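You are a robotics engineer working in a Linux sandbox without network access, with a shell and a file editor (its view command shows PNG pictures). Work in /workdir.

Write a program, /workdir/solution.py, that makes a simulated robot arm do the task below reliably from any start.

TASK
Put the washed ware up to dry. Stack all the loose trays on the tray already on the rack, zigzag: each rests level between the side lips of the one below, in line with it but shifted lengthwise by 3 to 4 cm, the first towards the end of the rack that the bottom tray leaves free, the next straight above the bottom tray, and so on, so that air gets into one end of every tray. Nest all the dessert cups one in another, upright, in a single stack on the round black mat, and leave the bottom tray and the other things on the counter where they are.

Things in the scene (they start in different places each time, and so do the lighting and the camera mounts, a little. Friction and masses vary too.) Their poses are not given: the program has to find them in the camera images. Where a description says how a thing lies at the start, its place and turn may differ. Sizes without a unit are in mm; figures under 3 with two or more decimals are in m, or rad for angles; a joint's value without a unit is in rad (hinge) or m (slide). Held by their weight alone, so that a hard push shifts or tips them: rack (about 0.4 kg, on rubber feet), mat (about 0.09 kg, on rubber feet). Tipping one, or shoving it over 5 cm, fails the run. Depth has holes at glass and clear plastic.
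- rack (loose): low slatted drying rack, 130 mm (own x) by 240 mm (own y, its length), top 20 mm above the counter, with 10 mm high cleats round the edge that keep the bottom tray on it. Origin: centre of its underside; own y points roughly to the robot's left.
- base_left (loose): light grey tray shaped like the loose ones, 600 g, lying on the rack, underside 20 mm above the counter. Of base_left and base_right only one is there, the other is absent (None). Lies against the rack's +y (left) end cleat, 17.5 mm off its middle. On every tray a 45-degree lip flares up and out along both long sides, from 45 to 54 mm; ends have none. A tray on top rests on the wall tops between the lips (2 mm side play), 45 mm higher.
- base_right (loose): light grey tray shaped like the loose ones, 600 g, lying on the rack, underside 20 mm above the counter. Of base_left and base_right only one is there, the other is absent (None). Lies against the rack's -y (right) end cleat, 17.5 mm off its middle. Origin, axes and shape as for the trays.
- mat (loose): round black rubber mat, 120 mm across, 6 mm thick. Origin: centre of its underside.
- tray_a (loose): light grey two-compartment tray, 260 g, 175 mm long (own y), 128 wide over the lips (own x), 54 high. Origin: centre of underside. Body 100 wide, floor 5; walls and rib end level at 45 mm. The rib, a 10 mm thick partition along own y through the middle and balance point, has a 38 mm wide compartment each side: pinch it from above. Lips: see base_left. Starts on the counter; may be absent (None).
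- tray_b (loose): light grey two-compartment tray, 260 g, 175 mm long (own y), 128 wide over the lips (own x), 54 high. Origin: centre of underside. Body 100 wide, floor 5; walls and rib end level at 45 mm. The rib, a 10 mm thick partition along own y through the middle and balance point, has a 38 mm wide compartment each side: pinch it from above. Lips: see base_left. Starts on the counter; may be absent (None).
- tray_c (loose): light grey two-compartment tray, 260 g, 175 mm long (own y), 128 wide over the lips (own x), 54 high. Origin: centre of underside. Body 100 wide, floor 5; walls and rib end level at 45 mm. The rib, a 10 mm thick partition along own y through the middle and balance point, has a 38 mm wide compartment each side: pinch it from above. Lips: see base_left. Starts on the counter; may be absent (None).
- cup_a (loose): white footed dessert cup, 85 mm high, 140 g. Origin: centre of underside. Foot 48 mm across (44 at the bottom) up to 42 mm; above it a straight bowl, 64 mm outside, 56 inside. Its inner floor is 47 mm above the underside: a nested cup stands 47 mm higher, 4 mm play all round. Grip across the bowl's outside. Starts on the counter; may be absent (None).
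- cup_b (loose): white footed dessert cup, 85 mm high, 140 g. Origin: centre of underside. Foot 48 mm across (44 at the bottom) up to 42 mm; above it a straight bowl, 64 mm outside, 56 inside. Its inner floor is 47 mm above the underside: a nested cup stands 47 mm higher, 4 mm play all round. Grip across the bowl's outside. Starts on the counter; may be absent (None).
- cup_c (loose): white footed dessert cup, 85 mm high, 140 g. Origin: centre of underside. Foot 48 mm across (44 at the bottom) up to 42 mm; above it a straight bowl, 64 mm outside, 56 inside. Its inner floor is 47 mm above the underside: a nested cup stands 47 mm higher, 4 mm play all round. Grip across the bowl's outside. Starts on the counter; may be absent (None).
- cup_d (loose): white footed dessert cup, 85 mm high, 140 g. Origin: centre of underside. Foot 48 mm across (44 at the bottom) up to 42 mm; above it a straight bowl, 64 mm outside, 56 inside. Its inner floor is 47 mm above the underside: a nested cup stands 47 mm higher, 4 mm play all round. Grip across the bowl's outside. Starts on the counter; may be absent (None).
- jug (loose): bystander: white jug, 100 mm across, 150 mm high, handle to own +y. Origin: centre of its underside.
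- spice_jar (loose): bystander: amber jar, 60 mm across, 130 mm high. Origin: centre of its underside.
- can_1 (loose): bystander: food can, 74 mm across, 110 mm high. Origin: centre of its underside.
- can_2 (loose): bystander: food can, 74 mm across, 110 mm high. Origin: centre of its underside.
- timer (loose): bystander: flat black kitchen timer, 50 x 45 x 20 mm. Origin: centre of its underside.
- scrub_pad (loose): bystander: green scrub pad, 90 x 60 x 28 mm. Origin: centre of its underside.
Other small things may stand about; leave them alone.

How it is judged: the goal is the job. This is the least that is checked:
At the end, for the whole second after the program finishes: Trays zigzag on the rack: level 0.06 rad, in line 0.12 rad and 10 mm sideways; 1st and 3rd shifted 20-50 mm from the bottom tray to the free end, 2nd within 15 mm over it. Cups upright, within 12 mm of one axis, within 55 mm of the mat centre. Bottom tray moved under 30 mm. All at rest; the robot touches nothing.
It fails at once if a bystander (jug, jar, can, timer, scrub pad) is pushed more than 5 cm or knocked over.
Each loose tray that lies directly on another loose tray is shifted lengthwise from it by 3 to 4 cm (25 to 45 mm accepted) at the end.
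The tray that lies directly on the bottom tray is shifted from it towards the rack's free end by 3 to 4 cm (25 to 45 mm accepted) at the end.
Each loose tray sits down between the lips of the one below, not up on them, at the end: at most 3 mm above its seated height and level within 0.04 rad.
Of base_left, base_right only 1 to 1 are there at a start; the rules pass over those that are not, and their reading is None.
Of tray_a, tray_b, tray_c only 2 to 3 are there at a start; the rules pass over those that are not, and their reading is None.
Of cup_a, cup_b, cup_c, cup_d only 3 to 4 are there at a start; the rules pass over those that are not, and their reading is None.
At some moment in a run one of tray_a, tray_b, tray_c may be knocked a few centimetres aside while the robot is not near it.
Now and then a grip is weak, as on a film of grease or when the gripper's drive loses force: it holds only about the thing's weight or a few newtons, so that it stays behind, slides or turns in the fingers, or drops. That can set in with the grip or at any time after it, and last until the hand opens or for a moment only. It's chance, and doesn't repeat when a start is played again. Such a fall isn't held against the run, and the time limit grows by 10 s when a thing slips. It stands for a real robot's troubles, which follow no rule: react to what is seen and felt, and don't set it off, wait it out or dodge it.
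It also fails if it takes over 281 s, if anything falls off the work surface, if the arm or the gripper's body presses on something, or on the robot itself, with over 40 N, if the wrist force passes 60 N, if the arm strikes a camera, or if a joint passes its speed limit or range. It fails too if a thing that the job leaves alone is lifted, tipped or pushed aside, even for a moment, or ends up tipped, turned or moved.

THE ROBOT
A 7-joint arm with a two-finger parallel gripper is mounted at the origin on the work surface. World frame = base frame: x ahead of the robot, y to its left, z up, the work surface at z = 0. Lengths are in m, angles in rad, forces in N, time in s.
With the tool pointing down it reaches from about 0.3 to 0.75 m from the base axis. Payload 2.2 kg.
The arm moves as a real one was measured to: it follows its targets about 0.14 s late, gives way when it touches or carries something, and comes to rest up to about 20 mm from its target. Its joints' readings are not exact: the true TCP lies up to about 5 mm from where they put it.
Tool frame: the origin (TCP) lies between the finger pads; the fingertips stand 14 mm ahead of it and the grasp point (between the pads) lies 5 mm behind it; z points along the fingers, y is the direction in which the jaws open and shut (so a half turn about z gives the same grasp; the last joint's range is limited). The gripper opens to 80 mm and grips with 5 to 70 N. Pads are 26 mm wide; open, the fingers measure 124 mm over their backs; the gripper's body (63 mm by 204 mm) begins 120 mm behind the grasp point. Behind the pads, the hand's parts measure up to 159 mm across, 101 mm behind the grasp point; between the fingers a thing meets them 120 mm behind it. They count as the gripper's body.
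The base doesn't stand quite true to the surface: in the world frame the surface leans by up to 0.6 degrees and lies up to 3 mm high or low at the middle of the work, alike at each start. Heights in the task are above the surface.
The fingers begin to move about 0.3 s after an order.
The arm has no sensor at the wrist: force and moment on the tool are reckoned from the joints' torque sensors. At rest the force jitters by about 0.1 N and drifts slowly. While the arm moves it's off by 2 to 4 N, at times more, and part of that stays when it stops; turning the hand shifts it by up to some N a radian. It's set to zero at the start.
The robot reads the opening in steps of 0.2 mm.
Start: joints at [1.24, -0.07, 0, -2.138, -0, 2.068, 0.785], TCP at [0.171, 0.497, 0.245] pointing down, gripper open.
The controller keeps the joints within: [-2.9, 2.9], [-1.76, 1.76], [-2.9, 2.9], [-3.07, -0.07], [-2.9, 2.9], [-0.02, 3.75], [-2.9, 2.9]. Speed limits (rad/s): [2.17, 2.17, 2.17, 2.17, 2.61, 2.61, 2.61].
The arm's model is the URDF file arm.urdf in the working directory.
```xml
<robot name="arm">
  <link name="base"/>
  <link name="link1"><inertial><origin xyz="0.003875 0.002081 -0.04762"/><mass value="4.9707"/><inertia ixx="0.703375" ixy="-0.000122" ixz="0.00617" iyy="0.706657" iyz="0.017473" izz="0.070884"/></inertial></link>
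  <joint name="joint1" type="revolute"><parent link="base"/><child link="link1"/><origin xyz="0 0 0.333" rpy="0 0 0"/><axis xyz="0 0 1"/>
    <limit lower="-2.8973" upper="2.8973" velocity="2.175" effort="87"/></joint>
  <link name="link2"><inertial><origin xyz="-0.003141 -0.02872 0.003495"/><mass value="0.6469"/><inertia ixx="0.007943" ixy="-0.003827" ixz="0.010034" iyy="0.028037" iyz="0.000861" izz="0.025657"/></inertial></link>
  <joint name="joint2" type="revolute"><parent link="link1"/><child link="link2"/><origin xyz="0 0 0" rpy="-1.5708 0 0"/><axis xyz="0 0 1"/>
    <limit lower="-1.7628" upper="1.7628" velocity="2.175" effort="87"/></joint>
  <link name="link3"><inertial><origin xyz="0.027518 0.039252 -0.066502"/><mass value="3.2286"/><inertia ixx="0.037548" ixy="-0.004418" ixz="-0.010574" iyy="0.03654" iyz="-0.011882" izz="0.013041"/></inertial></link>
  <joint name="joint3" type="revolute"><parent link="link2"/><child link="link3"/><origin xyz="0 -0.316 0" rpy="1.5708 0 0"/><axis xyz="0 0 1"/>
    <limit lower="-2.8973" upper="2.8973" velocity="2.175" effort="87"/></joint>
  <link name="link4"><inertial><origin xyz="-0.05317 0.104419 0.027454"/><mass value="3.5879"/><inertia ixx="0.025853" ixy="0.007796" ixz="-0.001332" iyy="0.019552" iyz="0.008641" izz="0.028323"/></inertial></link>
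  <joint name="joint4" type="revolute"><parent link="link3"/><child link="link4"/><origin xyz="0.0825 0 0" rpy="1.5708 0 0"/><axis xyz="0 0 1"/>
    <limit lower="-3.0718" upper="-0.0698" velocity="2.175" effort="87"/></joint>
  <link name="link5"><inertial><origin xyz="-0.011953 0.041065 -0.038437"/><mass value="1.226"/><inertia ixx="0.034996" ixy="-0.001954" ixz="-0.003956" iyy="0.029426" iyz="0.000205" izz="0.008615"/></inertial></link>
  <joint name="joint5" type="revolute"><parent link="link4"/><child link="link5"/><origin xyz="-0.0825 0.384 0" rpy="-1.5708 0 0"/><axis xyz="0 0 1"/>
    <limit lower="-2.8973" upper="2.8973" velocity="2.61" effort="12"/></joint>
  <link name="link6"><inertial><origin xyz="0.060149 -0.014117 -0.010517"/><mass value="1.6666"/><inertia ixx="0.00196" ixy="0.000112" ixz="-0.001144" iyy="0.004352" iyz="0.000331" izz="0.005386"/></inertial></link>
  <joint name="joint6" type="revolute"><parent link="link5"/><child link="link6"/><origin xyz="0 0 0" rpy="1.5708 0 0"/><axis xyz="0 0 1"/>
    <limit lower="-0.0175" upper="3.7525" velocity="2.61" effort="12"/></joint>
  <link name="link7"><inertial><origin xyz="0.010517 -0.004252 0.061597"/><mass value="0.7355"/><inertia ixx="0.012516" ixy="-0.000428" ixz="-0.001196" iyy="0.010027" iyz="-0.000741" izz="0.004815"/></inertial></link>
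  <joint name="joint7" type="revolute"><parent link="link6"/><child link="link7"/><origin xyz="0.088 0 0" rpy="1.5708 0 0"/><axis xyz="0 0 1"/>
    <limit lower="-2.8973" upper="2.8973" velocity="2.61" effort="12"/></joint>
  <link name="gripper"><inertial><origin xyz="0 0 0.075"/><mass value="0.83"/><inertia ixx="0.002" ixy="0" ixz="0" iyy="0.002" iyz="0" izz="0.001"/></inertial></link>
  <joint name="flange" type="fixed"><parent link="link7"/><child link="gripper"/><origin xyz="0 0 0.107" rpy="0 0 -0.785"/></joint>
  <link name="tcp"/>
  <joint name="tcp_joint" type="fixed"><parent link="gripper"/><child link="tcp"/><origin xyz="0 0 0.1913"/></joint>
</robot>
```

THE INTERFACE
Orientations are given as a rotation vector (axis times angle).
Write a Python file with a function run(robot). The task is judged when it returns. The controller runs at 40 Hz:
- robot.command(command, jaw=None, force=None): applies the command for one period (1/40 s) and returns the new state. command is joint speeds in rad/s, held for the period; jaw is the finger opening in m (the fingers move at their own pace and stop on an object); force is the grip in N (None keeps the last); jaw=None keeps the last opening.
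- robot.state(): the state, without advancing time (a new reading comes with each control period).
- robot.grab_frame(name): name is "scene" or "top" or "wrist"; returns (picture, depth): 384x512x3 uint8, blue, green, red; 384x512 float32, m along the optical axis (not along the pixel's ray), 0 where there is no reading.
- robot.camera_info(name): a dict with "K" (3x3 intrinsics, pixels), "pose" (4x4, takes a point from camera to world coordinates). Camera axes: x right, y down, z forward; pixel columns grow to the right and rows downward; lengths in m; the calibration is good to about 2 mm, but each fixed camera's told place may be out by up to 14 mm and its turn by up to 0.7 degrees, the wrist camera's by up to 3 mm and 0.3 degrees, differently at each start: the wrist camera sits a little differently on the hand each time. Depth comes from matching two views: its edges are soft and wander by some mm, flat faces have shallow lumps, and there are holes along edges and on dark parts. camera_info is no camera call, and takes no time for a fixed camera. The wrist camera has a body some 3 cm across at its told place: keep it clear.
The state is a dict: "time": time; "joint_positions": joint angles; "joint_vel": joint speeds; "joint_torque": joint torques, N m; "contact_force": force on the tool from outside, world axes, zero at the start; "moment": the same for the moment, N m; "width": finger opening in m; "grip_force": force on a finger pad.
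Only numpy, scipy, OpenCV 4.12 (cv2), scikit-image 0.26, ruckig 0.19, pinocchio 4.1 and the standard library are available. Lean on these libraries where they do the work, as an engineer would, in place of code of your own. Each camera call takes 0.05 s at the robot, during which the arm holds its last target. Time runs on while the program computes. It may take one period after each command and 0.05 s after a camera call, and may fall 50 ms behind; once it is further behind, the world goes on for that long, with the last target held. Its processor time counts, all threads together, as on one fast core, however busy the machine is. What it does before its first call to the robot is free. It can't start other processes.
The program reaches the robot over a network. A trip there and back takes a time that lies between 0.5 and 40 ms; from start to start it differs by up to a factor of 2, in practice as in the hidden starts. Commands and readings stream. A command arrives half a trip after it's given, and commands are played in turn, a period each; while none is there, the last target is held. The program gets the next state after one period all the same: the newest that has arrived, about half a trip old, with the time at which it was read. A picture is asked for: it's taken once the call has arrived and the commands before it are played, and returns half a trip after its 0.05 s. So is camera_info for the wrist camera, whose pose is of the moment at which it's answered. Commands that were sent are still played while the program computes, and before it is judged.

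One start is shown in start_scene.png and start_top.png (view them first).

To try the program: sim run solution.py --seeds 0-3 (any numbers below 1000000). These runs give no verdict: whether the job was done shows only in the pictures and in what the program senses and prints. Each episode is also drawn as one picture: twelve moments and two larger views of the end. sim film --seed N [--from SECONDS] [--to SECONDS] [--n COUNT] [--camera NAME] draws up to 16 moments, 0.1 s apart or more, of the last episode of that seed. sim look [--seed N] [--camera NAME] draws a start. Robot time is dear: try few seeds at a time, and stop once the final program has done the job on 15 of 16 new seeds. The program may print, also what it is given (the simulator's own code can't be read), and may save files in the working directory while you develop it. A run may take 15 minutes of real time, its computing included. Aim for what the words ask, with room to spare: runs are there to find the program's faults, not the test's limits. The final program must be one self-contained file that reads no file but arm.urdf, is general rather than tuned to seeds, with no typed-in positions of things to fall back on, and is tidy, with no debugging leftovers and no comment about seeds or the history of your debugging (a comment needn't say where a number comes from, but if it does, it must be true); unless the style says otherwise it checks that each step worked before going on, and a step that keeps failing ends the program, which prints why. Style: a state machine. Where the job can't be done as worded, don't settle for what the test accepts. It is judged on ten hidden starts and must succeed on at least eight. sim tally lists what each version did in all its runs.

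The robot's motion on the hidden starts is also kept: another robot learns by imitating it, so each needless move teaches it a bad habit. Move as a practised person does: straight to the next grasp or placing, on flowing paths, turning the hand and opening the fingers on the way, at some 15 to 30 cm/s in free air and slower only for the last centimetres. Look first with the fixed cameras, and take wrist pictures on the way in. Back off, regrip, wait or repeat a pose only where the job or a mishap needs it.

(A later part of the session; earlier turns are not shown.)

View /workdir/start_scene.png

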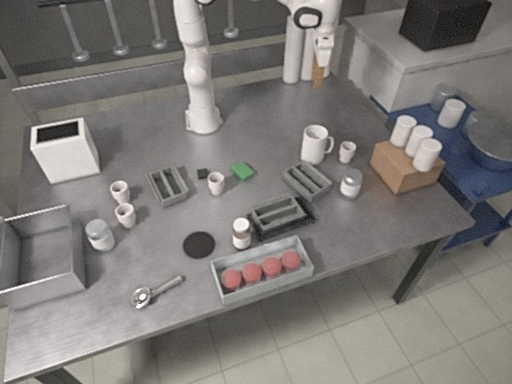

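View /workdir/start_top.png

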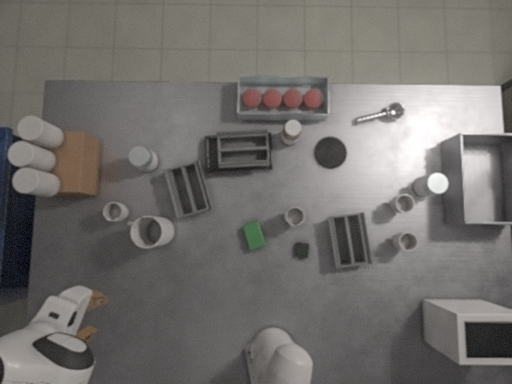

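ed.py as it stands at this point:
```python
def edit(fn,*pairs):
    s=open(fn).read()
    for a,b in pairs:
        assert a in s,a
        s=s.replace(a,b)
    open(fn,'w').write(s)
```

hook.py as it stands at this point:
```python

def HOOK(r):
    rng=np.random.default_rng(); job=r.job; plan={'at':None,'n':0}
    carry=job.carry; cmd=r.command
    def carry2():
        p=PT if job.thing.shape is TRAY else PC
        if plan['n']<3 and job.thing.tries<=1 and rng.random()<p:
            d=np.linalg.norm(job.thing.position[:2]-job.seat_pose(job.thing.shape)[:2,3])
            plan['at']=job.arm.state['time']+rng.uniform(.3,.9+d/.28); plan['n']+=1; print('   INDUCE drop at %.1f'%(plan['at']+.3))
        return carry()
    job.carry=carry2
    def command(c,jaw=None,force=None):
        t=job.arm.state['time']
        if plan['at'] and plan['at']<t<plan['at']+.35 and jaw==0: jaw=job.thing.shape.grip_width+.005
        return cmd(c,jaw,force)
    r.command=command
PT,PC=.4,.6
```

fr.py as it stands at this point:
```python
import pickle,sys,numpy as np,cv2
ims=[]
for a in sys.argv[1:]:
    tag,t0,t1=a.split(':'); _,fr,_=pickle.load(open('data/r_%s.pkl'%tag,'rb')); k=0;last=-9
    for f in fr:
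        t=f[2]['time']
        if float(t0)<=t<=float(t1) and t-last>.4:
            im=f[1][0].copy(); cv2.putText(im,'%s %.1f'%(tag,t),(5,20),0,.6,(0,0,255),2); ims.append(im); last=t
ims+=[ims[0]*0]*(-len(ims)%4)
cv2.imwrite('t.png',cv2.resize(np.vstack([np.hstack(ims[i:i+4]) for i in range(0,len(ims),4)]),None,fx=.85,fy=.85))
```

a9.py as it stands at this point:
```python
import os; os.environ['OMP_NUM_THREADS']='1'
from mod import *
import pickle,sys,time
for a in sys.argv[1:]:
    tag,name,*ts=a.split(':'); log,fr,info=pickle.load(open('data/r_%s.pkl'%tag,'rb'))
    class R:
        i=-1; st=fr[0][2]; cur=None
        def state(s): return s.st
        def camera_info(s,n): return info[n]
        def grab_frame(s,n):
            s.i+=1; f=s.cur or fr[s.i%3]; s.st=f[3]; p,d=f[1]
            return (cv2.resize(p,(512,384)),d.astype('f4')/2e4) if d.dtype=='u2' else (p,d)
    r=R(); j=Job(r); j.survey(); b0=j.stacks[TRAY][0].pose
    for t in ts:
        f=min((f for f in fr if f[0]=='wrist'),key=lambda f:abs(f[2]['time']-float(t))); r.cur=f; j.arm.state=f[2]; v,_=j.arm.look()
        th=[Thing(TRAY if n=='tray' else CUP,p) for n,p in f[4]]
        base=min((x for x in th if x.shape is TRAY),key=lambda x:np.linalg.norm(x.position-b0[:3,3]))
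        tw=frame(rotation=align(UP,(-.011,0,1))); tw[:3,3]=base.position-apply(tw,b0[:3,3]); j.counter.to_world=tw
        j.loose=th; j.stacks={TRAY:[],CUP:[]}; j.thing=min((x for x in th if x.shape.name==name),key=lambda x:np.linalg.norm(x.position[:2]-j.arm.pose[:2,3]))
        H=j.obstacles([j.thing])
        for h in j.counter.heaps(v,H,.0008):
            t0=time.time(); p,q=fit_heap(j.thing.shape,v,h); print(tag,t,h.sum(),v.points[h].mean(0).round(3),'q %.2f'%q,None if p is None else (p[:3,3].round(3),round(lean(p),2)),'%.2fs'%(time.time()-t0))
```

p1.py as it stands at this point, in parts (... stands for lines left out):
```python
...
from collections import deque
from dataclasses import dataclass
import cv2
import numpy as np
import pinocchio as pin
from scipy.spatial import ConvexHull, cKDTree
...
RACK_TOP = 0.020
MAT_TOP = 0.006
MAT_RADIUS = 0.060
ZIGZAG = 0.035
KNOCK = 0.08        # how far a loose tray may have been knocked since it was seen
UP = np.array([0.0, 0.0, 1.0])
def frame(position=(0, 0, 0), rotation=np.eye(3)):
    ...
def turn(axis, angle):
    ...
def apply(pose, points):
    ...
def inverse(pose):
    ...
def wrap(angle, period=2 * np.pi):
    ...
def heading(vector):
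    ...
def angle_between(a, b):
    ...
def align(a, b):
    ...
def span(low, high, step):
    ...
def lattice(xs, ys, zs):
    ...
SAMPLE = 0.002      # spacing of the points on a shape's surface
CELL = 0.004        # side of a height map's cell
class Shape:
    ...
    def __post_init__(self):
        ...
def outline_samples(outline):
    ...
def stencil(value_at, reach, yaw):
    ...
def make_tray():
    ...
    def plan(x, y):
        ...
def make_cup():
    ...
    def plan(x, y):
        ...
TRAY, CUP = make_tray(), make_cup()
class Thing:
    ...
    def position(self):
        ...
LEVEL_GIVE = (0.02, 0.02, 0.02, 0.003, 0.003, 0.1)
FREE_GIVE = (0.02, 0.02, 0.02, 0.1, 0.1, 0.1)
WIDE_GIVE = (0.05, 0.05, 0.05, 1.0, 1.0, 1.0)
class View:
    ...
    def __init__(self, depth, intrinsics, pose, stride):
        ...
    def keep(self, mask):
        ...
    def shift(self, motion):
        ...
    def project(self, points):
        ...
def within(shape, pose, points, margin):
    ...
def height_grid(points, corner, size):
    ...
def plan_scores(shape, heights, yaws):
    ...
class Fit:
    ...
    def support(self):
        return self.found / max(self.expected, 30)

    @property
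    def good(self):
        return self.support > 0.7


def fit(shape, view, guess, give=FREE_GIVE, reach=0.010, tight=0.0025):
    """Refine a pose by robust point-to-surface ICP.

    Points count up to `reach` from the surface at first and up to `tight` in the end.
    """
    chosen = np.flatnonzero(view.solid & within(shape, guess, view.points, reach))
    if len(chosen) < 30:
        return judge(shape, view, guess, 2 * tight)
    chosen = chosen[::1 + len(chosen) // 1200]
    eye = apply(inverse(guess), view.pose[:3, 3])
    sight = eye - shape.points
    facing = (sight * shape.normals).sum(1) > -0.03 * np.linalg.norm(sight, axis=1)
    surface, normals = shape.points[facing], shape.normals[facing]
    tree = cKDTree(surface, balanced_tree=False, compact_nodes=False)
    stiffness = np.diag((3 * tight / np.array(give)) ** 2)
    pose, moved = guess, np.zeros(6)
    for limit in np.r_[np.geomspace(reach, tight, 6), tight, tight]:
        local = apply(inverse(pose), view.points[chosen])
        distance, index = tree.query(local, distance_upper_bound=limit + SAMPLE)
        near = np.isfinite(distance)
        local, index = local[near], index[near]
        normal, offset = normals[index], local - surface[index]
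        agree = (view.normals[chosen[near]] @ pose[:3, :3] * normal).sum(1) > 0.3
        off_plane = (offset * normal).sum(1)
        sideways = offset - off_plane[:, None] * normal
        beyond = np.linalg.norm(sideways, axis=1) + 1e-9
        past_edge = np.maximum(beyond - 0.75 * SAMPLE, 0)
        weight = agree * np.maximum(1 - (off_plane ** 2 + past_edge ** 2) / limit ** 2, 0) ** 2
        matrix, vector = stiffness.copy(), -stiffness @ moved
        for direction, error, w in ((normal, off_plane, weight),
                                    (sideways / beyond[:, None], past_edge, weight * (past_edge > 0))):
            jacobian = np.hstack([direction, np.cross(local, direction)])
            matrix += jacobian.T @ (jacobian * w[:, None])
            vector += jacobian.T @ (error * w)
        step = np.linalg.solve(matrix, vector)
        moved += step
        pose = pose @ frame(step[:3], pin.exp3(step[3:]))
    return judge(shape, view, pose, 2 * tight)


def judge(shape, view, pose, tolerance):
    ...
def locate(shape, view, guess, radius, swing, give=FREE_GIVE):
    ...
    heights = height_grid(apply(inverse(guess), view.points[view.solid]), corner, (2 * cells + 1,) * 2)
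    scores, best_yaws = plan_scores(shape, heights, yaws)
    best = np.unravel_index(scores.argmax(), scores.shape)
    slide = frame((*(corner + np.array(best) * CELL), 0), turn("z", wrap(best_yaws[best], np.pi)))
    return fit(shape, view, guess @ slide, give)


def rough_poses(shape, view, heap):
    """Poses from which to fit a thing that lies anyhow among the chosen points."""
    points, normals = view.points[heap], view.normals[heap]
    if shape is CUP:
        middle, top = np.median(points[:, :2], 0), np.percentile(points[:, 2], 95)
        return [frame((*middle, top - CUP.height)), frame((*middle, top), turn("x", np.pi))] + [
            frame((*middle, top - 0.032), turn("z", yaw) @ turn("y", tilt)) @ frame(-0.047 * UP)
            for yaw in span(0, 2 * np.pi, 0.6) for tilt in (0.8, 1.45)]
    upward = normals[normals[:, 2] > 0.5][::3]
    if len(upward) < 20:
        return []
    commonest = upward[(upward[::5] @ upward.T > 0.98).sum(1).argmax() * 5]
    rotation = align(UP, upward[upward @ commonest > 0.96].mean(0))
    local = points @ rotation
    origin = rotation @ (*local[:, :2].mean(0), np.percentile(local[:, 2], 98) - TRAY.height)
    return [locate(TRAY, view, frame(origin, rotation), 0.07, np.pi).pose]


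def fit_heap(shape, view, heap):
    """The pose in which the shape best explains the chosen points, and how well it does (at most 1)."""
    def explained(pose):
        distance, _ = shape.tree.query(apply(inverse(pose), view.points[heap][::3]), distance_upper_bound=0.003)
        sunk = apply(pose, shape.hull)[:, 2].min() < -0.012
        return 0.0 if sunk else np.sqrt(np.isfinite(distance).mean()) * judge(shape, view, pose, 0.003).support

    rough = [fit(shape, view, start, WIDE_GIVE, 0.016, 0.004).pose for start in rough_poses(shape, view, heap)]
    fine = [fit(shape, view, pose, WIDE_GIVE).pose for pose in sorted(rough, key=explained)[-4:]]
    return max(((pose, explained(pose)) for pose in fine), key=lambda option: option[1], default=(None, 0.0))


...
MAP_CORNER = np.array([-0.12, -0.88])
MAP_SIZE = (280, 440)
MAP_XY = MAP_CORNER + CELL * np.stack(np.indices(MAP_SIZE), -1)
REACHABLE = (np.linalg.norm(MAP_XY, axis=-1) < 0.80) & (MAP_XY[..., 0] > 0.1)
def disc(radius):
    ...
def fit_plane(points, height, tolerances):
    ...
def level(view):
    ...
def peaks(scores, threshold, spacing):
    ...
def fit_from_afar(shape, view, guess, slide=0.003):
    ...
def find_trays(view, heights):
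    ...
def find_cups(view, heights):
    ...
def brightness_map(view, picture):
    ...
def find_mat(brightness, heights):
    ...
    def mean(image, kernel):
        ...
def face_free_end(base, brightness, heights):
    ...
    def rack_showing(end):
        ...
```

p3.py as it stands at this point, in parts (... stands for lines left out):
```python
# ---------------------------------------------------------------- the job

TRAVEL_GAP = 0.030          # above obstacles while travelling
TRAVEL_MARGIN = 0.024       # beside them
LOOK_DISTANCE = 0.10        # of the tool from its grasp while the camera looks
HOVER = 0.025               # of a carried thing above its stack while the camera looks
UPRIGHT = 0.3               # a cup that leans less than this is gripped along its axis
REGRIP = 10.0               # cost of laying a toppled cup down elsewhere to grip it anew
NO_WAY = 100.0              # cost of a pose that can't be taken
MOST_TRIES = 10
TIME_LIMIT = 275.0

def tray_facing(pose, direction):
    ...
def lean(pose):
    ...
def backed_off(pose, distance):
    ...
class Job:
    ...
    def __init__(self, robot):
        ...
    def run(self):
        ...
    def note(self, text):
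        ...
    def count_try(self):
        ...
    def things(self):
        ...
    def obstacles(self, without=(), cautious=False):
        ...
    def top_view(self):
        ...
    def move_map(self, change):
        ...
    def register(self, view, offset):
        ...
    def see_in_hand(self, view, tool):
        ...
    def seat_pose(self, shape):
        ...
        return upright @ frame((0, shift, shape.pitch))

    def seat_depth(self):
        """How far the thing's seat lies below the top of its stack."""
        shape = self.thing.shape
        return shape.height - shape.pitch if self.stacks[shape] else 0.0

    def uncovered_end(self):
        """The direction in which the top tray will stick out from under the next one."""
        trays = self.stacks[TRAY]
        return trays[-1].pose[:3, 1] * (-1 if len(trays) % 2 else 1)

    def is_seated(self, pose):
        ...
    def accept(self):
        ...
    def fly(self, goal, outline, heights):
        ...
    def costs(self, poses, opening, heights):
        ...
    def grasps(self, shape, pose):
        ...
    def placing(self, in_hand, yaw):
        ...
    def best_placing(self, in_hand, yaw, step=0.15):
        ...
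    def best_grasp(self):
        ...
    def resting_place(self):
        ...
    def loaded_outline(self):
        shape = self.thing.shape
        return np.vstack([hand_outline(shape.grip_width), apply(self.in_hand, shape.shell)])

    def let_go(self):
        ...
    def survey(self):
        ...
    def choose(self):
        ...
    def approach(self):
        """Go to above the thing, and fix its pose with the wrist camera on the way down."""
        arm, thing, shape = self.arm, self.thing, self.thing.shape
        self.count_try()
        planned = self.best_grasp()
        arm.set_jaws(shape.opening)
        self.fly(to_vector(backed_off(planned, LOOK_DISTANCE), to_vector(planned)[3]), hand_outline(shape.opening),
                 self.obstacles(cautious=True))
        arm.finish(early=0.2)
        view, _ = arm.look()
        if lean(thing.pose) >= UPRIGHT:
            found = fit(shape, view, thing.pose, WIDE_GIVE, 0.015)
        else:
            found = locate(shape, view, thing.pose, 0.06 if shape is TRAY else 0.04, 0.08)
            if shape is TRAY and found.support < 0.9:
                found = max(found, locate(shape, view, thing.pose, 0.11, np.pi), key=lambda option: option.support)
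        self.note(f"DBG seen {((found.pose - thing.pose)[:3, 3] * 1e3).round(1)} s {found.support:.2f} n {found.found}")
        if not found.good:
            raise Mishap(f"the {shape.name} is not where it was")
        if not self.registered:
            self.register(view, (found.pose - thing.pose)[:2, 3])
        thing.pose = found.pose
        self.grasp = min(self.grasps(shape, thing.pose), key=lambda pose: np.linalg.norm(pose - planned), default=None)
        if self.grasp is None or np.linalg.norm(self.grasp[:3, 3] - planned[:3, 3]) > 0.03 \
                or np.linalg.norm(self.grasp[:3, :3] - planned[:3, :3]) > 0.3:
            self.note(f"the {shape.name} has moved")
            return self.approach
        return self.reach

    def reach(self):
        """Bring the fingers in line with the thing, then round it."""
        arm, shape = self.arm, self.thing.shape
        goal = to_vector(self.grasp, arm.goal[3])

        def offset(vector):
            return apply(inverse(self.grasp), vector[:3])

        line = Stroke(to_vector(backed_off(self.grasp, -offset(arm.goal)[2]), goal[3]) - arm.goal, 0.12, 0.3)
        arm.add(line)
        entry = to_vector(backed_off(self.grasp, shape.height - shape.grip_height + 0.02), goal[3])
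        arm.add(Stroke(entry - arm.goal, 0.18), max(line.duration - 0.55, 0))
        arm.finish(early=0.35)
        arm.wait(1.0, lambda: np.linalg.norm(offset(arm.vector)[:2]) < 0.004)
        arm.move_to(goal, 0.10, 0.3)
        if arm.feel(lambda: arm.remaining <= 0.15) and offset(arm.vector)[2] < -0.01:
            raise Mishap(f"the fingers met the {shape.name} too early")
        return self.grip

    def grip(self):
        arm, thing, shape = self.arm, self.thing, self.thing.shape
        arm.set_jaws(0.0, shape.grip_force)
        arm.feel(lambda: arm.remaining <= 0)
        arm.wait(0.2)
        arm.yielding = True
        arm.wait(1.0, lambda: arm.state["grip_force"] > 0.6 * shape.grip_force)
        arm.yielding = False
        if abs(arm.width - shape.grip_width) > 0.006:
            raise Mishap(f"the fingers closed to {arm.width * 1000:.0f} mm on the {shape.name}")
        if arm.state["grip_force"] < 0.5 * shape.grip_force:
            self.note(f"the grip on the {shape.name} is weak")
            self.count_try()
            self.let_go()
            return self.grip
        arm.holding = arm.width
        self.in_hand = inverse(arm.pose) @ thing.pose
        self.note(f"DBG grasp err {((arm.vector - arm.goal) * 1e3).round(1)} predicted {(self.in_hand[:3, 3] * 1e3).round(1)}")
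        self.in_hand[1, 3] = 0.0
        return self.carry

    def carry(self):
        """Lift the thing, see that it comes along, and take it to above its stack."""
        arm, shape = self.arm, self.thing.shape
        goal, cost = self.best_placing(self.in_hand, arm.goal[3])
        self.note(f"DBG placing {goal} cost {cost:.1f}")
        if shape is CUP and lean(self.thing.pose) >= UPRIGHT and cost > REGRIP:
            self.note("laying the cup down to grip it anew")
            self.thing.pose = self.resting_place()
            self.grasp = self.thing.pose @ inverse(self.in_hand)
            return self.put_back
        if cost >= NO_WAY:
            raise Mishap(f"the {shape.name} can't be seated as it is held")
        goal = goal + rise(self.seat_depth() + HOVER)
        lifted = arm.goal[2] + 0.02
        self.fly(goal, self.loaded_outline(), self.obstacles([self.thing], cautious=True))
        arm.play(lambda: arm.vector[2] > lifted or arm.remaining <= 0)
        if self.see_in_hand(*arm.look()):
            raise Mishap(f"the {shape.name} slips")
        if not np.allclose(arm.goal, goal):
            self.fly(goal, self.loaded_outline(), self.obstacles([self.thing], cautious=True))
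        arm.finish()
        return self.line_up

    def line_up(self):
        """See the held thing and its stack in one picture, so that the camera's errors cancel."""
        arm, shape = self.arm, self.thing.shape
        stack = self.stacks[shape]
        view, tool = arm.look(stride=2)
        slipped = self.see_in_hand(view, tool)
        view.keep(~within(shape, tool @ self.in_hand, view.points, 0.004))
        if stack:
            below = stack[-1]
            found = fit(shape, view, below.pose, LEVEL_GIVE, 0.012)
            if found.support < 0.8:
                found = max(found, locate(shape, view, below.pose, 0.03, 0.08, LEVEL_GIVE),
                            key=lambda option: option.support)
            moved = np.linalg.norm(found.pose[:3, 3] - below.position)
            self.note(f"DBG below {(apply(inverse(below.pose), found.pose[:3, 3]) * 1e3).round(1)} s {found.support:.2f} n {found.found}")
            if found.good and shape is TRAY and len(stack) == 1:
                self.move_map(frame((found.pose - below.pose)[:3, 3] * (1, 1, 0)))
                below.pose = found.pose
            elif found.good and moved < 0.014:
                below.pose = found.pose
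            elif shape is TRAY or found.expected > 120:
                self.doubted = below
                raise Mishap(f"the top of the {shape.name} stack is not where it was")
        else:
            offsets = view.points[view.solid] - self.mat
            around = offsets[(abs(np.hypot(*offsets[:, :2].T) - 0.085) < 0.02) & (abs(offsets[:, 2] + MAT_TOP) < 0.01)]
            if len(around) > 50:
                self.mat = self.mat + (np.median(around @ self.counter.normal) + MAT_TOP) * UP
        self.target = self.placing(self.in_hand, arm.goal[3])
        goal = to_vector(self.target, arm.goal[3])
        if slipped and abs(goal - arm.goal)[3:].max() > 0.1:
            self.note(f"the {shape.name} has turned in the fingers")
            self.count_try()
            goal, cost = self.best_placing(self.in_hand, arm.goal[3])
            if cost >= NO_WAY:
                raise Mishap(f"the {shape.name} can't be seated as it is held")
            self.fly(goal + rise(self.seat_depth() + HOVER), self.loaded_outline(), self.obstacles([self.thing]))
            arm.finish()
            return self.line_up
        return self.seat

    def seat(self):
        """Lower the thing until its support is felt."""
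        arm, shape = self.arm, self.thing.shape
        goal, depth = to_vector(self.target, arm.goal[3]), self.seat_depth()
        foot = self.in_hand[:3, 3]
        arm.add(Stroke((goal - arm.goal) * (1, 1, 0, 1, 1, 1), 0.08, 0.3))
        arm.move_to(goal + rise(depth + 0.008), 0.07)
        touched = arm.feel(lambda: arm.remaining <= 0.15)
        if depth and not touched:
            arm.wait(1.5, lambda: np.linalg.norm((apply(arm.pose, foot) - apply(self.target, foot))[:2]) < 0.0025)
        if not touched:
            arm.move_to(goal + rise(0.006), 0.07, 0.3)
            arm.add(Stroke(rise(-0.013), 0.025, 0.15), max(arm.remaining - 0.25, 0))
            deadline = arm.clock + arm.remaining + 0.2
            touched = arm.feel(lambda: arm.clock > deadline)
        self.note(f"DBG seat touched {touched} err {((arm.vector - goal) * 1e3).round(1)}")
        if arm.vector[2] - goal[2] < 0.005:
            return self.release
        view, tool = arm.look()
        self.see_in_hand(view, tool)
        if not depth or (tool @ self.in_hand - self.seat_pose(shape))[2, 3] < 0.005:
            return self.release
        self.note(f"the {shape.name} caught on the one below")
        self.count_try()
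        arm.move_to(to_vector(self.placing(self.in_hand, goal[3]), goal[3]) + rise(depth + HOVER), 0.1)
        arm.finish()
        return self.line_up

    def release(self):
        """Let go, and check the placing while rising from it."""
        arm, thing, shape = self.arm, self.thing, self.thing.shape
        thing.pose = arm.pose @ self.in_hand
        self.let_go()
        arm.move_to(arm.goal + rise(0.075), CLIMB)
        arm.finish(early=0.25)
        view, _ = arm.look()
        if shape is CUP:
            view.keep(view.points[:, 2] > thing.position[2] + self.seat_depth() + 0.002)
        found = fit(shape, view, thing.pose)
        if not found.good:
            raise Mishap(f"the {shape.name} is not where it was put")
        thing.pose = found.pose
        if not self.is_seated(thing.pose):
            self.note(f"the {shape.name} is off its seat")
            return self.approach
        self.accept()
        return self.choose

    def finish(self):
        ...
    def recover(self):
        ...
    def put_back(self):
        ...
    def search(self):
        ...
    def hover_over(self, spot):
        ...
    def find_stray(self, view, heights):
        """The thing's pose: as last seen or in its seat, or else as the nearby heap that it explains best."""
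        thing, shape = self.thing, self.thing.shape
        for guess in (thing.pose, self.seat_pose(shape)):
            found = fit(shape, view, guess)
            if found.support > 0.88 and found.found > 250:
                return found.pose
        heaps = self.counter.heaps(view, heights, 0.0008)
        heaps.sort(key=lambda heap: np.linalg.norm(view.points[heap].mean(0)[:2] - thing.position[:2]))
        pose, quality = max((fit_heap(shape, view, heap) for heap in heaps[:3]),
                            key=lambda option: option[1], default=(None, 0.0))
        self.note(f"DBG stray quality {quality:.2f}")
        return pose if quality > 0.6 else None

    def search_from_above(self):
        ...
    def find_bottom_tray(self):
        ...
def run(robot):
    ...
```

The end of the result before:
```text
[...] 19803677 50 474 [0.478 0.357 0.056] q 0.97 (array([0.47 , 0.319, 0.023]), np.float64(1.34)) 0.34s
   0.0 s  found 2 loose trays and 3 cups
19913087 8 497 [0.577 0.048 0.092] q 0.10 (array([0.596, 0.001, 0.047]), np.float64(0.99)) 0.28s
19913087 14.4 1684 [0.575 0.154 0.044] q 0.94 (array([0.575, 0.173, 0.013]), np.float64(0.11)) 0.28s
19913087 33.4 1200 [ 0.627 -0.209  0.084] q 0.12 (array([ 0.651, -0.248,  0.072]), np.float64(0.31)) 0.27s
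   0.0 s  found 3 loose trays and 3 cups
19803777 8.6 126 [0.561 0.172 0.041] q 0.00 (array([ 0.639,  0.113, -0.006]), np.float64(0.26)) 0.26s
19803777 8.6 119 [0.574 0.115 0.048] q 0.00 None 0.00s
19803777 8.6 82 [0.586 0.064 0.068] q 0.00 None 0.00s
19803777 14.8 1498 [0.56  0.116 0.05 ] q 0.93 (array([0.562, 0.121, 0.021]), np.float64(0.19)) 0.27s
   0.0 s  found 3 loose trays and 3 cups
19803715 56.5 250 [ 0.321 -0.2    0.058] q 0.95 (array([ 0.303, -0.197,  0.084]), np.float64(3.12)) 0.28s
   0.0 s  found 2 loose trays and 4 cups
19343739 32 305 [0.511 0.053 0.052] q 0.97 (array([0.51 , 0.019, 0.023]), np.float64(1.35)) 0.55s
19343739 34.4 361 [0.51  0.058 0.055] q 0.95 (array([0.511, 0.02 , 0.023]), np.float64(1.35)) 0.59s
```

```bash
cd /workdir; rm data/r_18* ; sed -i 's/PT,PC=.4,.6/PT,PC=.2,.7/; s/rng.uniform(.3,.9+d\/.28)/rng.uniform(.3,.5+d\/.28)/' hook.py; cat mod.py rec.py hook.py > devh.py; sim run devh.py --seeds 20-27 > o.txt; grep -v "DBG\|printed\|in its place$" o.txt
```

```text
seed 20: ran (71.06 s, 2.32 s of it while the program computed)
  peaks (forces smoothed over 0.04 s; joint_speed as a share of its limit): {'wrist_N': 5.46, 'joint_speed': 0.59}
    tag 20295552
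       0.0 s  found 2 loose trays and 3 cups
       INDUCE drop at 5.2
       5.8 s  the grip was lost
       8.4 s  found the tray at [0.541 0.103 0.035], leaning 0.40 rad
      1.13551022e-03 -1.10492558e-02] cost 0.1
     -1.02159632e-03  1.02602969e-02] cost 0.5
       INDUCE drop at 27.9
     -9.57529019e-03 -2.56241005e-04] cost 0.0
      28.4 s  the grip was lost
      31.4 s  found the cup at [ 0.455 -0.073  0.023], leaning 1.35 rad
       INDUCE drop at 45.8
      46.4 s  the cup is not seen in the fingers
      49.1 s  found the cup at [ 0.419 -0.458  0.024], leaning 1.36 rad
      69.3 s  all trays and cups are stacked
seed 21: ran (91.74 s, 1.43 s of it while the program computed)
  peaks (forces smoothed over 0.04 s; joint_speed as a share of its limit): {'wrist_N': 11.3, 'joint_speed': 0.6}
    tag 20295811
       0.0 s  found 2 loose trays and 4 cups
       5.3 s  the tray slips
       6.9 s  found the tray at [0.647 0.267 0.004], leaning 0.01 rad
       INDUCE drop at 18.5
      19.0 s  the grip was lost
      26.8 s  found the tray at [ 0.581 -0.194  0.002], leaning 0.01 rad
      31.7 s  the top of the tray stack is not where it was
      42.6 s  found the tray at [0.592 0.042 0.068], leaning 0.02 rad
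      50.4 s  the tray has moved
       INDUCE drop at 61.0
       INDUCE drop at 66.6
      67.2 s  the grip was lost
      69.6 s  found the cup at [0.407 0.24  0.054], leaning 0.02 rad
      90.0 s  all trays and cups are stacked
seed 22: ran (76.36 s, 1.44 s of it while the program computed)
  peaks (forces smoothed over 0.04 s; joint_speed as a share of its limit): {'wrist_N': 9.11, 'joint_speed': 0.64}
    tag 20295946
       0.0 s  found 3 loose trays and 4 cups
       INDUCE drop at 29.3
      30.1 s  the cup has turned in the fingers
      33.2 s  the cup is off its seat
      38.7 s  the cup is off its seat
      43.7 s  the cup is off its seat
      49.0 s  the cup is off its seat
      54.1 s  the cup is off its seat
      59.2 s  the cup is off its seat
      64.3 s  the cup is off its seat
      69.8 s  the cup is off its seat
      74.9 s  the cup is off its seat
    Stopped: a cup is still not in its place after 10 tries
seed 23: ran (54.56 s, 0.58 s of it while the program computed)
  peaks (forces smoothed over 0.04 s; joint_speed as a share of its limit): {'wrist_N': 5.64, 'joint_speed': 0.56}
    tag 20295760
       0.0 s  found 3 loose trays and 3 cups
     -1.23697416e-03  1.50131216e-02] cost 4.3
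      6.32181053e-05 -9.24412284e-03] cost 2.8
      1.34128518e-03  1.32416568e-02] cost 2.2
     -1.24600896e-02  1.22235911e-04] cost 0.0
       INDUCE drop at 39.0
      39.6 s  the grip was lost
      41.9 s  found the cup at [0.647 0.24  0.059], leaning 0.01 rad
      52.9 s  all trays and cups are stacked
seed 24: ran (78.68 s, 2.93 s of it while the program computed)
  peaks (forces smoothed over 0.04 s; joint_speed as a share of its limit): {'wrist_N': 14.12, 'joint_speed': 0.69}
    tag 20428389
       0.0 s  found 2 loose trays and 4 cups
       INDUCE drop at 21.9
     -1.05315331e-03 -1.56273056e-02] cost 0.0
      22.3 s  the cup has turned in the fingers
       INDUCE drop at 35.7
      36.2 s  the cup is not seen in the fingers
      36.3 s  the grip was lost
      39.3 s  found the cup at [ 0.558 -0.389  0.022], leaning 1.35 rad
       INDUCE drop at 57.1
      57.7 s  the grip was lost
      60.8 s  found the cup at [ 0.643 -0.256  0.024], leaning 1.35 rad
      63.7 s  the fingers met the cup too early
      65.9 s  found the cup at [ 0.637 -0.258  0.022], leaning 1.34 rad
      67.5 s  the fingers met the cup too early
      69.6 s  found the cup at [ 0.638 -0.26   0.023], leaning 1.34 rad
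      71.3 s  the fingers met the cup too early
      73.5 s  found the cup at [ 0.638 -0.26   0.023], leaning 1.34 rad
      75.2 s  the fingers met the cup too early
      77.3 s  found the cup at [ 0.638 -0.26   0.023], leaning 1.34 rad
    Stopped: a cup is still not in its place after 10 tries
seed 25: ran (32.08 s, 1.18 s of it while the program computed)
  peaks (forces smoothed over 0.04 s; joint_speed as a share of its limit): {'wrist_N': 5.0, 'joint_speed': 0.52}
    tag 20487125
       0.0 s  found 2 loose trays and 3 cups
       INDUCE drop at 15.5
      16.1 s  the grip was lost
    Stopped: a tray is lost, or lies so that it is not recognised
seed 26: ran (84.29 s, 1.78 s of it while the program computed)
  peaks (forces smoothed over 0.04 s; joint_speed as a share of its limit): {'wrist_N': 6.76, 'joint_speed': 0.68}
    tag 20535271
       0.0 s  found 3 loose trays and 4 cups
       INDUCE drop at 6.1
     -9.10060641e-04 -9.55985215e-03] cost 0.5
       6.6 s  the grip was lost
       8.6 s  found the tray at [ 0.573 -0.012  0.07 ], leaning 0.11 rad
     -1.30602939e-03 -9.96628132e-03] cost 0.2
     -8.74443844e-05  9.57954727e-03] cost 1.4
       INDUCE drop at 28.5
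      29.1 s  the grip was lost
      30.9 s  found the tray at [ 0.531 -0.138  0.16 ], leaning 0.09 rad
     -5.72322519e-04 -9.80339673e-03] cost 0.0
       INDUCE drop at 47.8
      48.4 s  the grip was lost
      51.1 s  found the cup at [0.425 0.335 0.022], leaning 1.35 rad
      82.5 s  all trays and cups are stacked
seed 27: ran (57.5 s, 1.65 s of it while the program computed)
  peaks (forces smoothed over 0.04 s; joint_speed as a share of its limit): {'wrist_N': 5.65, 'joint_speed': 0.66}
    tag 20536647
       0.0 s  found 2 loose trays and 3 cups
       INDUCE drop at 23.7
      24.2 s  the grip was lost
      27.3 s  found the cup at [0.596 0.129 0.023], leaning 1.35 rad
       INDUCE drop at 41.7
      42.2 s  the grip was lost
      44.7 s  found the cup at [0.642 0.231 0.055], leaning 0.01 rad
      55.8 s  all trays and cups are stacked
seed 20 drawn, picture: /workdir/pics/film_70_20.png
seed 21 drawn, picture: /workdir/pics/film_70_21.png
seed 22 drawn, picture: /workdir/pics/film_70_22.png
seed 23 drawn, picture: /workdir/pics/film_70_23.png
seed 24 drawn, picture: /workdir/pics/film_70_24.png
seed 25 drawn, picture: /workdir/pics/film_70_25.png
seed 26 drawn, picture: /workdir/pics/film_70_26.png
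seed 27 drawn, picture: /workdir/pics/film_70_27.png
8 run
```

```bash
cd /workdir; sed -n "/^seed 22: [rs]/,/^seed 23: [rs]/p" o.txt | awk '$1>26 && $1<44' | cut -c1-150; sed -n "/^seed 24: [rs]/,/^seed 25: [rs]/p" o.txt | awk '$1>57 && $1<68' | cut -c1-150;sed -n "/^seed 21: [rs]/,/^seed 22: [rs]/p" o.txt | awk '$1>26 && $1<52' | cut -c1-150; sed -i 's/im=f\[1\]\[0\].copy()/im=cv2.resize(f[1][0],(512,384))/' fr.py; python3 fr.py 20295946:29:36 20428389:59:63 20487125:16:25 20295811:31:33
```

View /workdir/t.png

```text
      26.7 s  DBG seen [ 0.   0.9 -0.4] s 0.92 n 619
      28.2 s  DBG grasp err [ 0.5  0.3 -1.4 -0.8 -0.5 -1.3] predicted [ 0.3 -0.5 60.6]
      28.2 s  DBG placing [ 0.3512465  -0.3532028   0.0630177   2.33540085  0.00234201 -0.01343886] cost 0.6
      28.8 s  DBG in hand [ 1.   0.4 60.5] ax [ 0.003  0.003 -1.   ] s 0.99 n 834 w 0.0618 f 30.0
      30.1 s  DBG in hand [24.6 10.6 89.6] ax [-0.14  -0.126 -0.982] s 0.97 n 848 w 0.0585 f 30.1
      30.1 s  the cup has turned in the fingers
      31.1 s  DBG in hand [20.7 10.7 90.6] ax [-0.09  -0.127 -0.988] s 0.98 n 782 w 0.0585 f 29.7
      32.1 s  DBG seat touched True err [ 1.4 -2.   0.1 -1.1 -2.6  2. ]
      33.2 s  DBG seated? [ 1.3 -2.5 -1.1] lean 0.212 yaw -0.704
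      33.2 s  the cup is off its seat
      33.2 s  DBG grasp cup [ 0.355 -0.343  0.064  2.362  0.122  0.164] cost 0.0
      34.2 s  DBG seen [-0.2 -1.3 -0.2] s 0.92 n 631
      35.9 s  DBG grasp err [ 0.5 -0.7 -1.3 -0.1  0.3  0.6] predicted [ 0.7 -0.1 60.7]
      35.9 s  DBG placing [ 0.35157008 -0.35335191  0.06493299  2.36038249  0.00339186 -0.01149072] cost 0.0
      36.4 s  DBG in hand [ 0.3  0.9 60.6] ax [ 0.008 -0.001 -1.   ] s 0.98 n 829 w 0.0618 f 30.0
      36.7 s  DBG in hand [ 0.3  0.6 60.6] ax [ 0.009 -0.    -1.   ] s 0.97 n 822 w 0.0618 f 30.0
      37.7 s  DBG seat touched True err [ 1.2 -1.4  0.3 -0.2  0.5 -0.6]
      38.7 s  DBG seated? [ 1.3 -1.5 -2.3] lean 0.180 yaw -0.698
      38.7 s  the cup is off its seat
      38.7 s  DBG grasp cup [ 0.353 -0.343  0.063  2.368  0.12   0.125] cost 0.0
      39.3 s  DBG seen [1.9 1.5 0.2] s 0.95 n 681
      40.8 s  DBG grasp err [ 0.9 -1.4 -1.1  0.1  0.4  0.8] predicted [ 1.5  0.2 60.7]
      40.8 s  DBG placing [ 0.35214442 -0.35389166  0.06470591  2.36620963  0.00365701 -0.01126055] cost 0.0
      41.4 s  DBG in hand [ 1.7  0.5 60.2] ax [-0.003  0.001 -1.   ] s 0.99 n 844 w 0.0612 f 30.0
      41.6 s  DBG in hand [ 1.6  0.4 60.2] ax [-0.002  0.004 -1.   ] s 0.98 n 840 w 0.0612 f 30.0
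      42.6 s  DBG seat touched True err [ 1.  -0.6  0.5 -0.2  1.6 -0.6]
      43.7 s  DBG seated? [ 1.2 -0.6 -2.5] lean 0.184 yaw -0.688
      43.7 s  the cup is off its seat
      43.7 s  DBG grasp cup [ 0.352 -0.342  0.063  2.377  0.132  0.12 ] cost 0.0
      57.7 s  the grip was lost
      60.0 s  DBG stray quality 0.96
      60.8 s  found the cup at [ 0.643 -0.256  0.024], leaning 1.35 rad
      60.8 s  DBG seated? [ -95.     0.  -125.3] lean 1.354 yaw 0.378
      60.8 s  DBG grasp cup [ 0.68  -0.306  0.037  2.213 -0.     0.   ] cost 54.2
      63.3 s  DBG seen [-4.6 -4.6 -0.6] s 0.97 n 1077
      63.7 s  the fingers met the cup too early
      65.9 s  found the cup at [ 0.637 -0.258  0.022], leaning 1.34 rad
      65.9 s  DBG seated? [ -90.    -3.8 -126.3] lean 1.346 yaw 0.436
      65.9 s  DBG grasp cup [ 0.675 -0.308  0.036  2.221 -0.     0.   ] cost 52.5
      67.1 s  DBG seen [ 0.8 -2.1  0.6] s 0.97 n 1094
      67.5 s  the fingers met the cup too early
      26.8 s  DBG stray quality 0.89
      26.8 s  found the tray at [ 0.581 -0.194  0.002], leaning 0.01 rad
      26.8 s  DBG seated? [ -15.   241.9 -108.2] lean 0.007 yaw 0.886
      26.8 s  DBG grasp tray [ 0.581 -0.194  0.029 -0.793 -0.008  0.005] cost 1.3
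      27.8 s  DBG seen [0.3 0.1 0.8] s 0.96 n 616
      29.3 s  DBG grasp err [ 0.5 -0.2 -1.2  0.5 -0.7 -0.2] predicted [-0.5  0.2 25.8]
      29.3 s  DBG placing [ 0.59064014  0.04731356  0.13753051 -1.67842366  0.00501277  0.01308705] cost 2.3
      29.8 s  DBG in hand [-0.3  0.3 26.8] ax [ 0.002 -0.    -1.   ] s 0.99 n 397 w 0.0079 f 40.0
      31.7 s  DBG in hand [-0.1  0.5 26.8] ax [ 0.002 -0.001 -1.   ] s 0.98 n 394 w 0.0079 f 40.0
      31.7 s  DBG below [0. 0. 0.] s 0.01 n 1
      31.7 s  the top of the tray stack is not where it was
      36.9 s  DBG stray quality 0.00
      42.6 s  found the tray at [0.592 0.042 0.068], leaning 0.02 rad
      42.6 s  DBG seated? [ -3.1 -27.2   0.8] lean 0.005 yaw 0.010
      42.6 s  DBG grasp tray [ 5.910e-01  4.200e-02  9.500e-02  1.469e+00 -1.000e-03 -1.600e-02] cost 0.3
      43.4 s  DBG seen [-0.4  0.1  0.4] s 0.96 n 618
      44.9 s  DBG grasp err [ 0.3 -0.  -1.2  1.9 -0.6 -0.2] predicted [-0.  -0.3 25.8]
      44.9 s  DBG placing [ 0.5850935   0.01507396  0.09318359  1.46152252 -0.00641091 -0.01344678] cost 0.0
      45.5 s  DBG in hand [ 1.7  0.3 26.7] ax [-0.001 -0.002 -1.   ] s 0.99 n 406 w 0.0079 f 40.0
      46.0 s  DBG in hand [ 2.7  0.3 26.8] ax [-0.001 -0.002 -1.   ] s 0.98 n 399 w 0.0079 f 40.0
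      46.0 s  DBG below [-0.5 -0.2 -0.2] s 0.91 n 105
      47.1 s  DBG seat touched True err [ 0.2 -0.1  0.2  0.1  0.4  0.5]
      48.1 s  DBG seated? [-1.3  2.   0.9] lean 0.005 yaw 0.007
      48.1 s  a tray is in its place
      48.1 s  DBG grasp tray [ 0.582 -0.193  0.03  -0.79  -0.01   0.005] cost 3.1
      50.4 s  DBG seen [ 39.9 -17.3  -0.9] s 0.96 n 704
      50.4 s  the tray has moved
      50.4 s  DBG grasp tray [ 0.622 -0.211  0.029 -0.791 -0.009  0.004] cost 0.9
      51.0 s  DBG seen [-0.9  0.6  0.4] s 0.96 n 578
```

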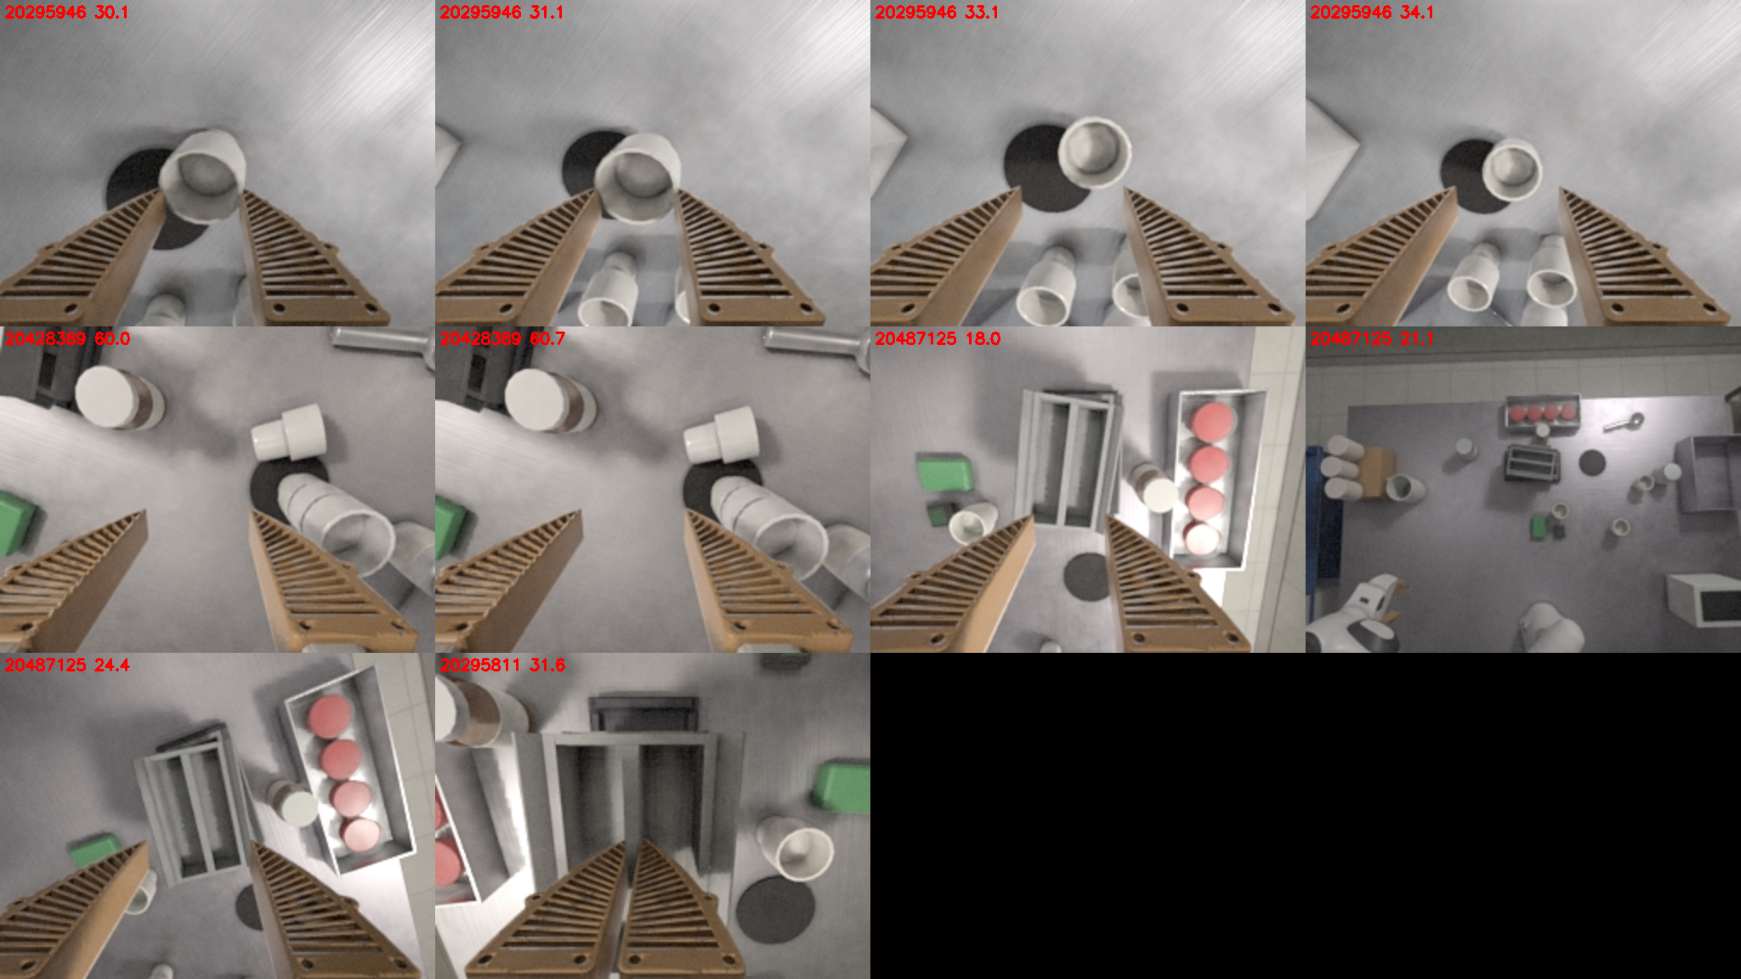

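```bash
cd /workdir; sed -i 's/j.counter.to_world=tw/j.counter.to_world=f[7]/' a9.py; sed -n "/^seed 25: [rs]/,/^seed 26: [rs]/p" o.txt | awk '$1>15' | cut -c1-150; python3 a9.py 20487125:tray:18:24.4 20295811:tray:36.5:42
cat >> a9.py <<'E'
        for h in j.counter.heaps(v,H,.0008):
            for p in rough_poses(TRAY,v,h):
                print('  rough',p[:3,3].round(3),p[:3,2].round(2),heading(p[:3,0]),judge(TRAY,v,p,.003).support, np.percentile(v.points[h,2],[5,50,90,98]).round(3))
        print([ (x.position.round(3),round(heading(x.pose[:3,0]),2)) for x in th if x.shape is TRAY])
E
python3 a9.py 20487125:tray:18:24.4 20295811:tray:36.5 | grep "rough\|arr"
```

```text
seed 25: ran (32.08 s, 1.18 s of it while the program computed)
  peaks (forces smoothed over 0.04 s; joint_speed as a share of its limit): {'wrist_N': 5.0, 'joint_speed': 0.52}
  printed:
    tag 20487125
       INDUCE drop at 15.5
      16.1 s  the grip was lost
      18.0 s  DBG stray quality 0.00
      24.4 s  DBG stray quality 0.06
      30.6 s  DBG stray quality 0.07
    Stopped: a tray is lost, or lies so that it is not recognised
seed 26: ran (84.29 s, 1.78 s of it while the program computed)
   0.0 s  found 2 loose trays and 3 cups
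20487125 24.4 959 [0.626 0.033 0.161] q 0.06 (array([0.633, 0.03 , 0.159]), np.float64(0.55)) 0.24s
   0.0 s  found 2 loose trays and 4 cups
20295811 36.5 897 [0.588 0.035 0.118] q 0.00 (array([ 0.604, -0.027,  0.194]), np.float64(0.86)) 0.20s
20295811 42 940 [0.584 0.049 0.112] q 0.06 (array([0.587, 0.072, 0.113]), np.float64(0.6)) 0.24s
[(array([0.65 , 0.008, 0.123]), np.float64(3.12)), (array([0.646, 0.008, 0.024]), np.float64(-0.02)), (array([0.649, 0.043, 0.069]), np.float64(-0.02))]
20487125 24.4 959 [0.626 0.033 0.161] q 0.06 (array([0.633, 0.03 , 0.159]), np.float64(0.55)) 0.32s
  rough [0.636 0.014 0.162] [-0.5   0.1   0.86] -0.14628696957592782 0.08619374523264683 [0.144 0.16  0.172 0.176]
[(array([0.643, 0.03 , 0.112]), np.float64(0.0)), (array([0.646, 0.008, 0.024]), np.float64(-0.02)), (array([0.649, 0.043, 0.069]), np.float64(-0.02))]
20295811 36.5 897 [0.588 0.035 0.118] q 0.00 (array([ 0.604, -0.027,  0.194]), np.float64(0.86)) 0.20s
  rough [ 0.604 -0.027  0.194] [-0.76  0.02  0.65] -0.09051108184775893 0.0009000900090009 [0.096 0.112 0.12  0.286]
[(array([ 0.582, -0.194,  0.003]), np.float64(0.78)), (array([0.588, 0.013, 0.067]), np.float64(3.03)), (array([0.59 , 0.05 , 0.023]), np.float64(3.03))]
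```

```bash
cd /workdir; python3 - <<'E'
from ed import edit
def between(fn,a,b,new):
    s=open(fn).read(); i=s.index(a); j=s.index(b,i); open(fn,'w').write(s[:i]+new+s[j:])
between('p1.py',"    commonest = upward","def fit_heap",'''    commonest = upward[(upward[::5] @ upward.T > 0.98).sum(1).argmax() * 5]
    flattest = np.linalg.eigh(np.cov(points.T))[1][:, 0]
    poses = []
    for normal in (UP, upward[upward @ commonest > 0.96].mean(0), flattest * np.sign(flattest[2])):
        rotation = align(UP, normal)
        local = points @ rotation
        origin = rotation @ (*np.median(local[:, :2], 0), np.percentile(local[:, 2], 85) - 0.05)
        poses.append(locate(TRAY, view, frame(origin, rotation), 0.07, np.pi).pose)
    return poses


''')
edit('p1.py',("def rough_poses(",'''def refit(shape, view, guess):
    """Fit a thing that should be at the guessed pose; a tray is also looked for close by."""
    found = fit(shape, view, guess)
    if shape is TRAY and found.support < 0.94:
        return best_fit(found, locate(shape, view, guess, 0.05, 0.25))
    return found


def rough_poses('''),
("def fit(shape,",'''def best_fit(*fits):
    return max(fits, key=lambda found: found.support)


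def fit(shape,'''))
edit('p3.py',("max(found, locate(shape, view, thing.pose, 0.11, np.pi), key=lambda option: option.support)","best_fit(found, locate(shape, view, thing.pose, 0.11, np.pi))"),
("""max(found, locate(shape, view, below.pose, 0.03, 0.08, LEVEL_GIVE),
                            key=lambda option: option.support)""","best_fit(found, locate(shape, view, below.pose, 0.03, 0.08, LEVEL_GIVE))"),
("found = fit(shape, view, thing.pose)\n","found = refit(shape, view, thing.pose)\n"),
("found = fit(shape, view, guess)\n","found = refit(shape, view, guess)\n"),
("TRAVEL_GAP = 0.030          # above obstacles while travelling","TRAVEL_GAP = 0.030          # above obstacles while travelling\nSLIDE = 0.015               # added for a carried thing, which may slide down in the fingers"),
("apply(self.in_hand, shape.shell)])","apply(self.in_hand, shape.shell) + SLIDE * UP])"),
("self.seat_depth() + HOVER","self.hover_height()"),("rise(depth + HOVER)","rise(self.hover_height())"),
("    def uncovered_end(self):",'''    def hover_height(self):
        return self.seat_depth() + HOVER

    def uncovered_end(self):'''),
("HOVER = 0.025 ","HOVER = 0.032 "),
("arm.move_to(goal + rise(depth + 0.008), 0.07)","arm.move_to(goal + rise(depth + 0.008), 0.08)"),
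("""            raise Mishap(f"the fingers met""","""            self.count_try()
            raise Mishap(f"the fingers met"""),
('DBG placing {goal} cost','DBG placing {None if goal is None else goal.round(2).tolist()} cost'))
E
cat p1.py p2.py p3.py > mod.py; python3 a9.py 20487125:tray:24.4:30.5 20295811:tray:36.5:42 19803777:tray:8.6:14.8 2>&1| grep " q "
```

```text
20487125 24.4 959 [0.626 0.033 0.161] q 0.90 (array([0.625, 0.03 , 0.117]), np.float64(0.11)) 0.82s
20487125 30.5 975 [0.626 0.035 0.161] q 0.90 (array([0.625, 0.03 , 0.117]), np.float64(0.11)) 1.01s
20295811 36.5 897 [0.588 0.035 0.118] q 0.89 (array([0.59 , 0.042, 0.068]), np.float64(0.01)) 0.82s
20295811 42 940 [0.584 0.049 0.112] q 0.92 (array([0.591, 0.042, 0.068]), np.float64(0.02)) 0.92s
```

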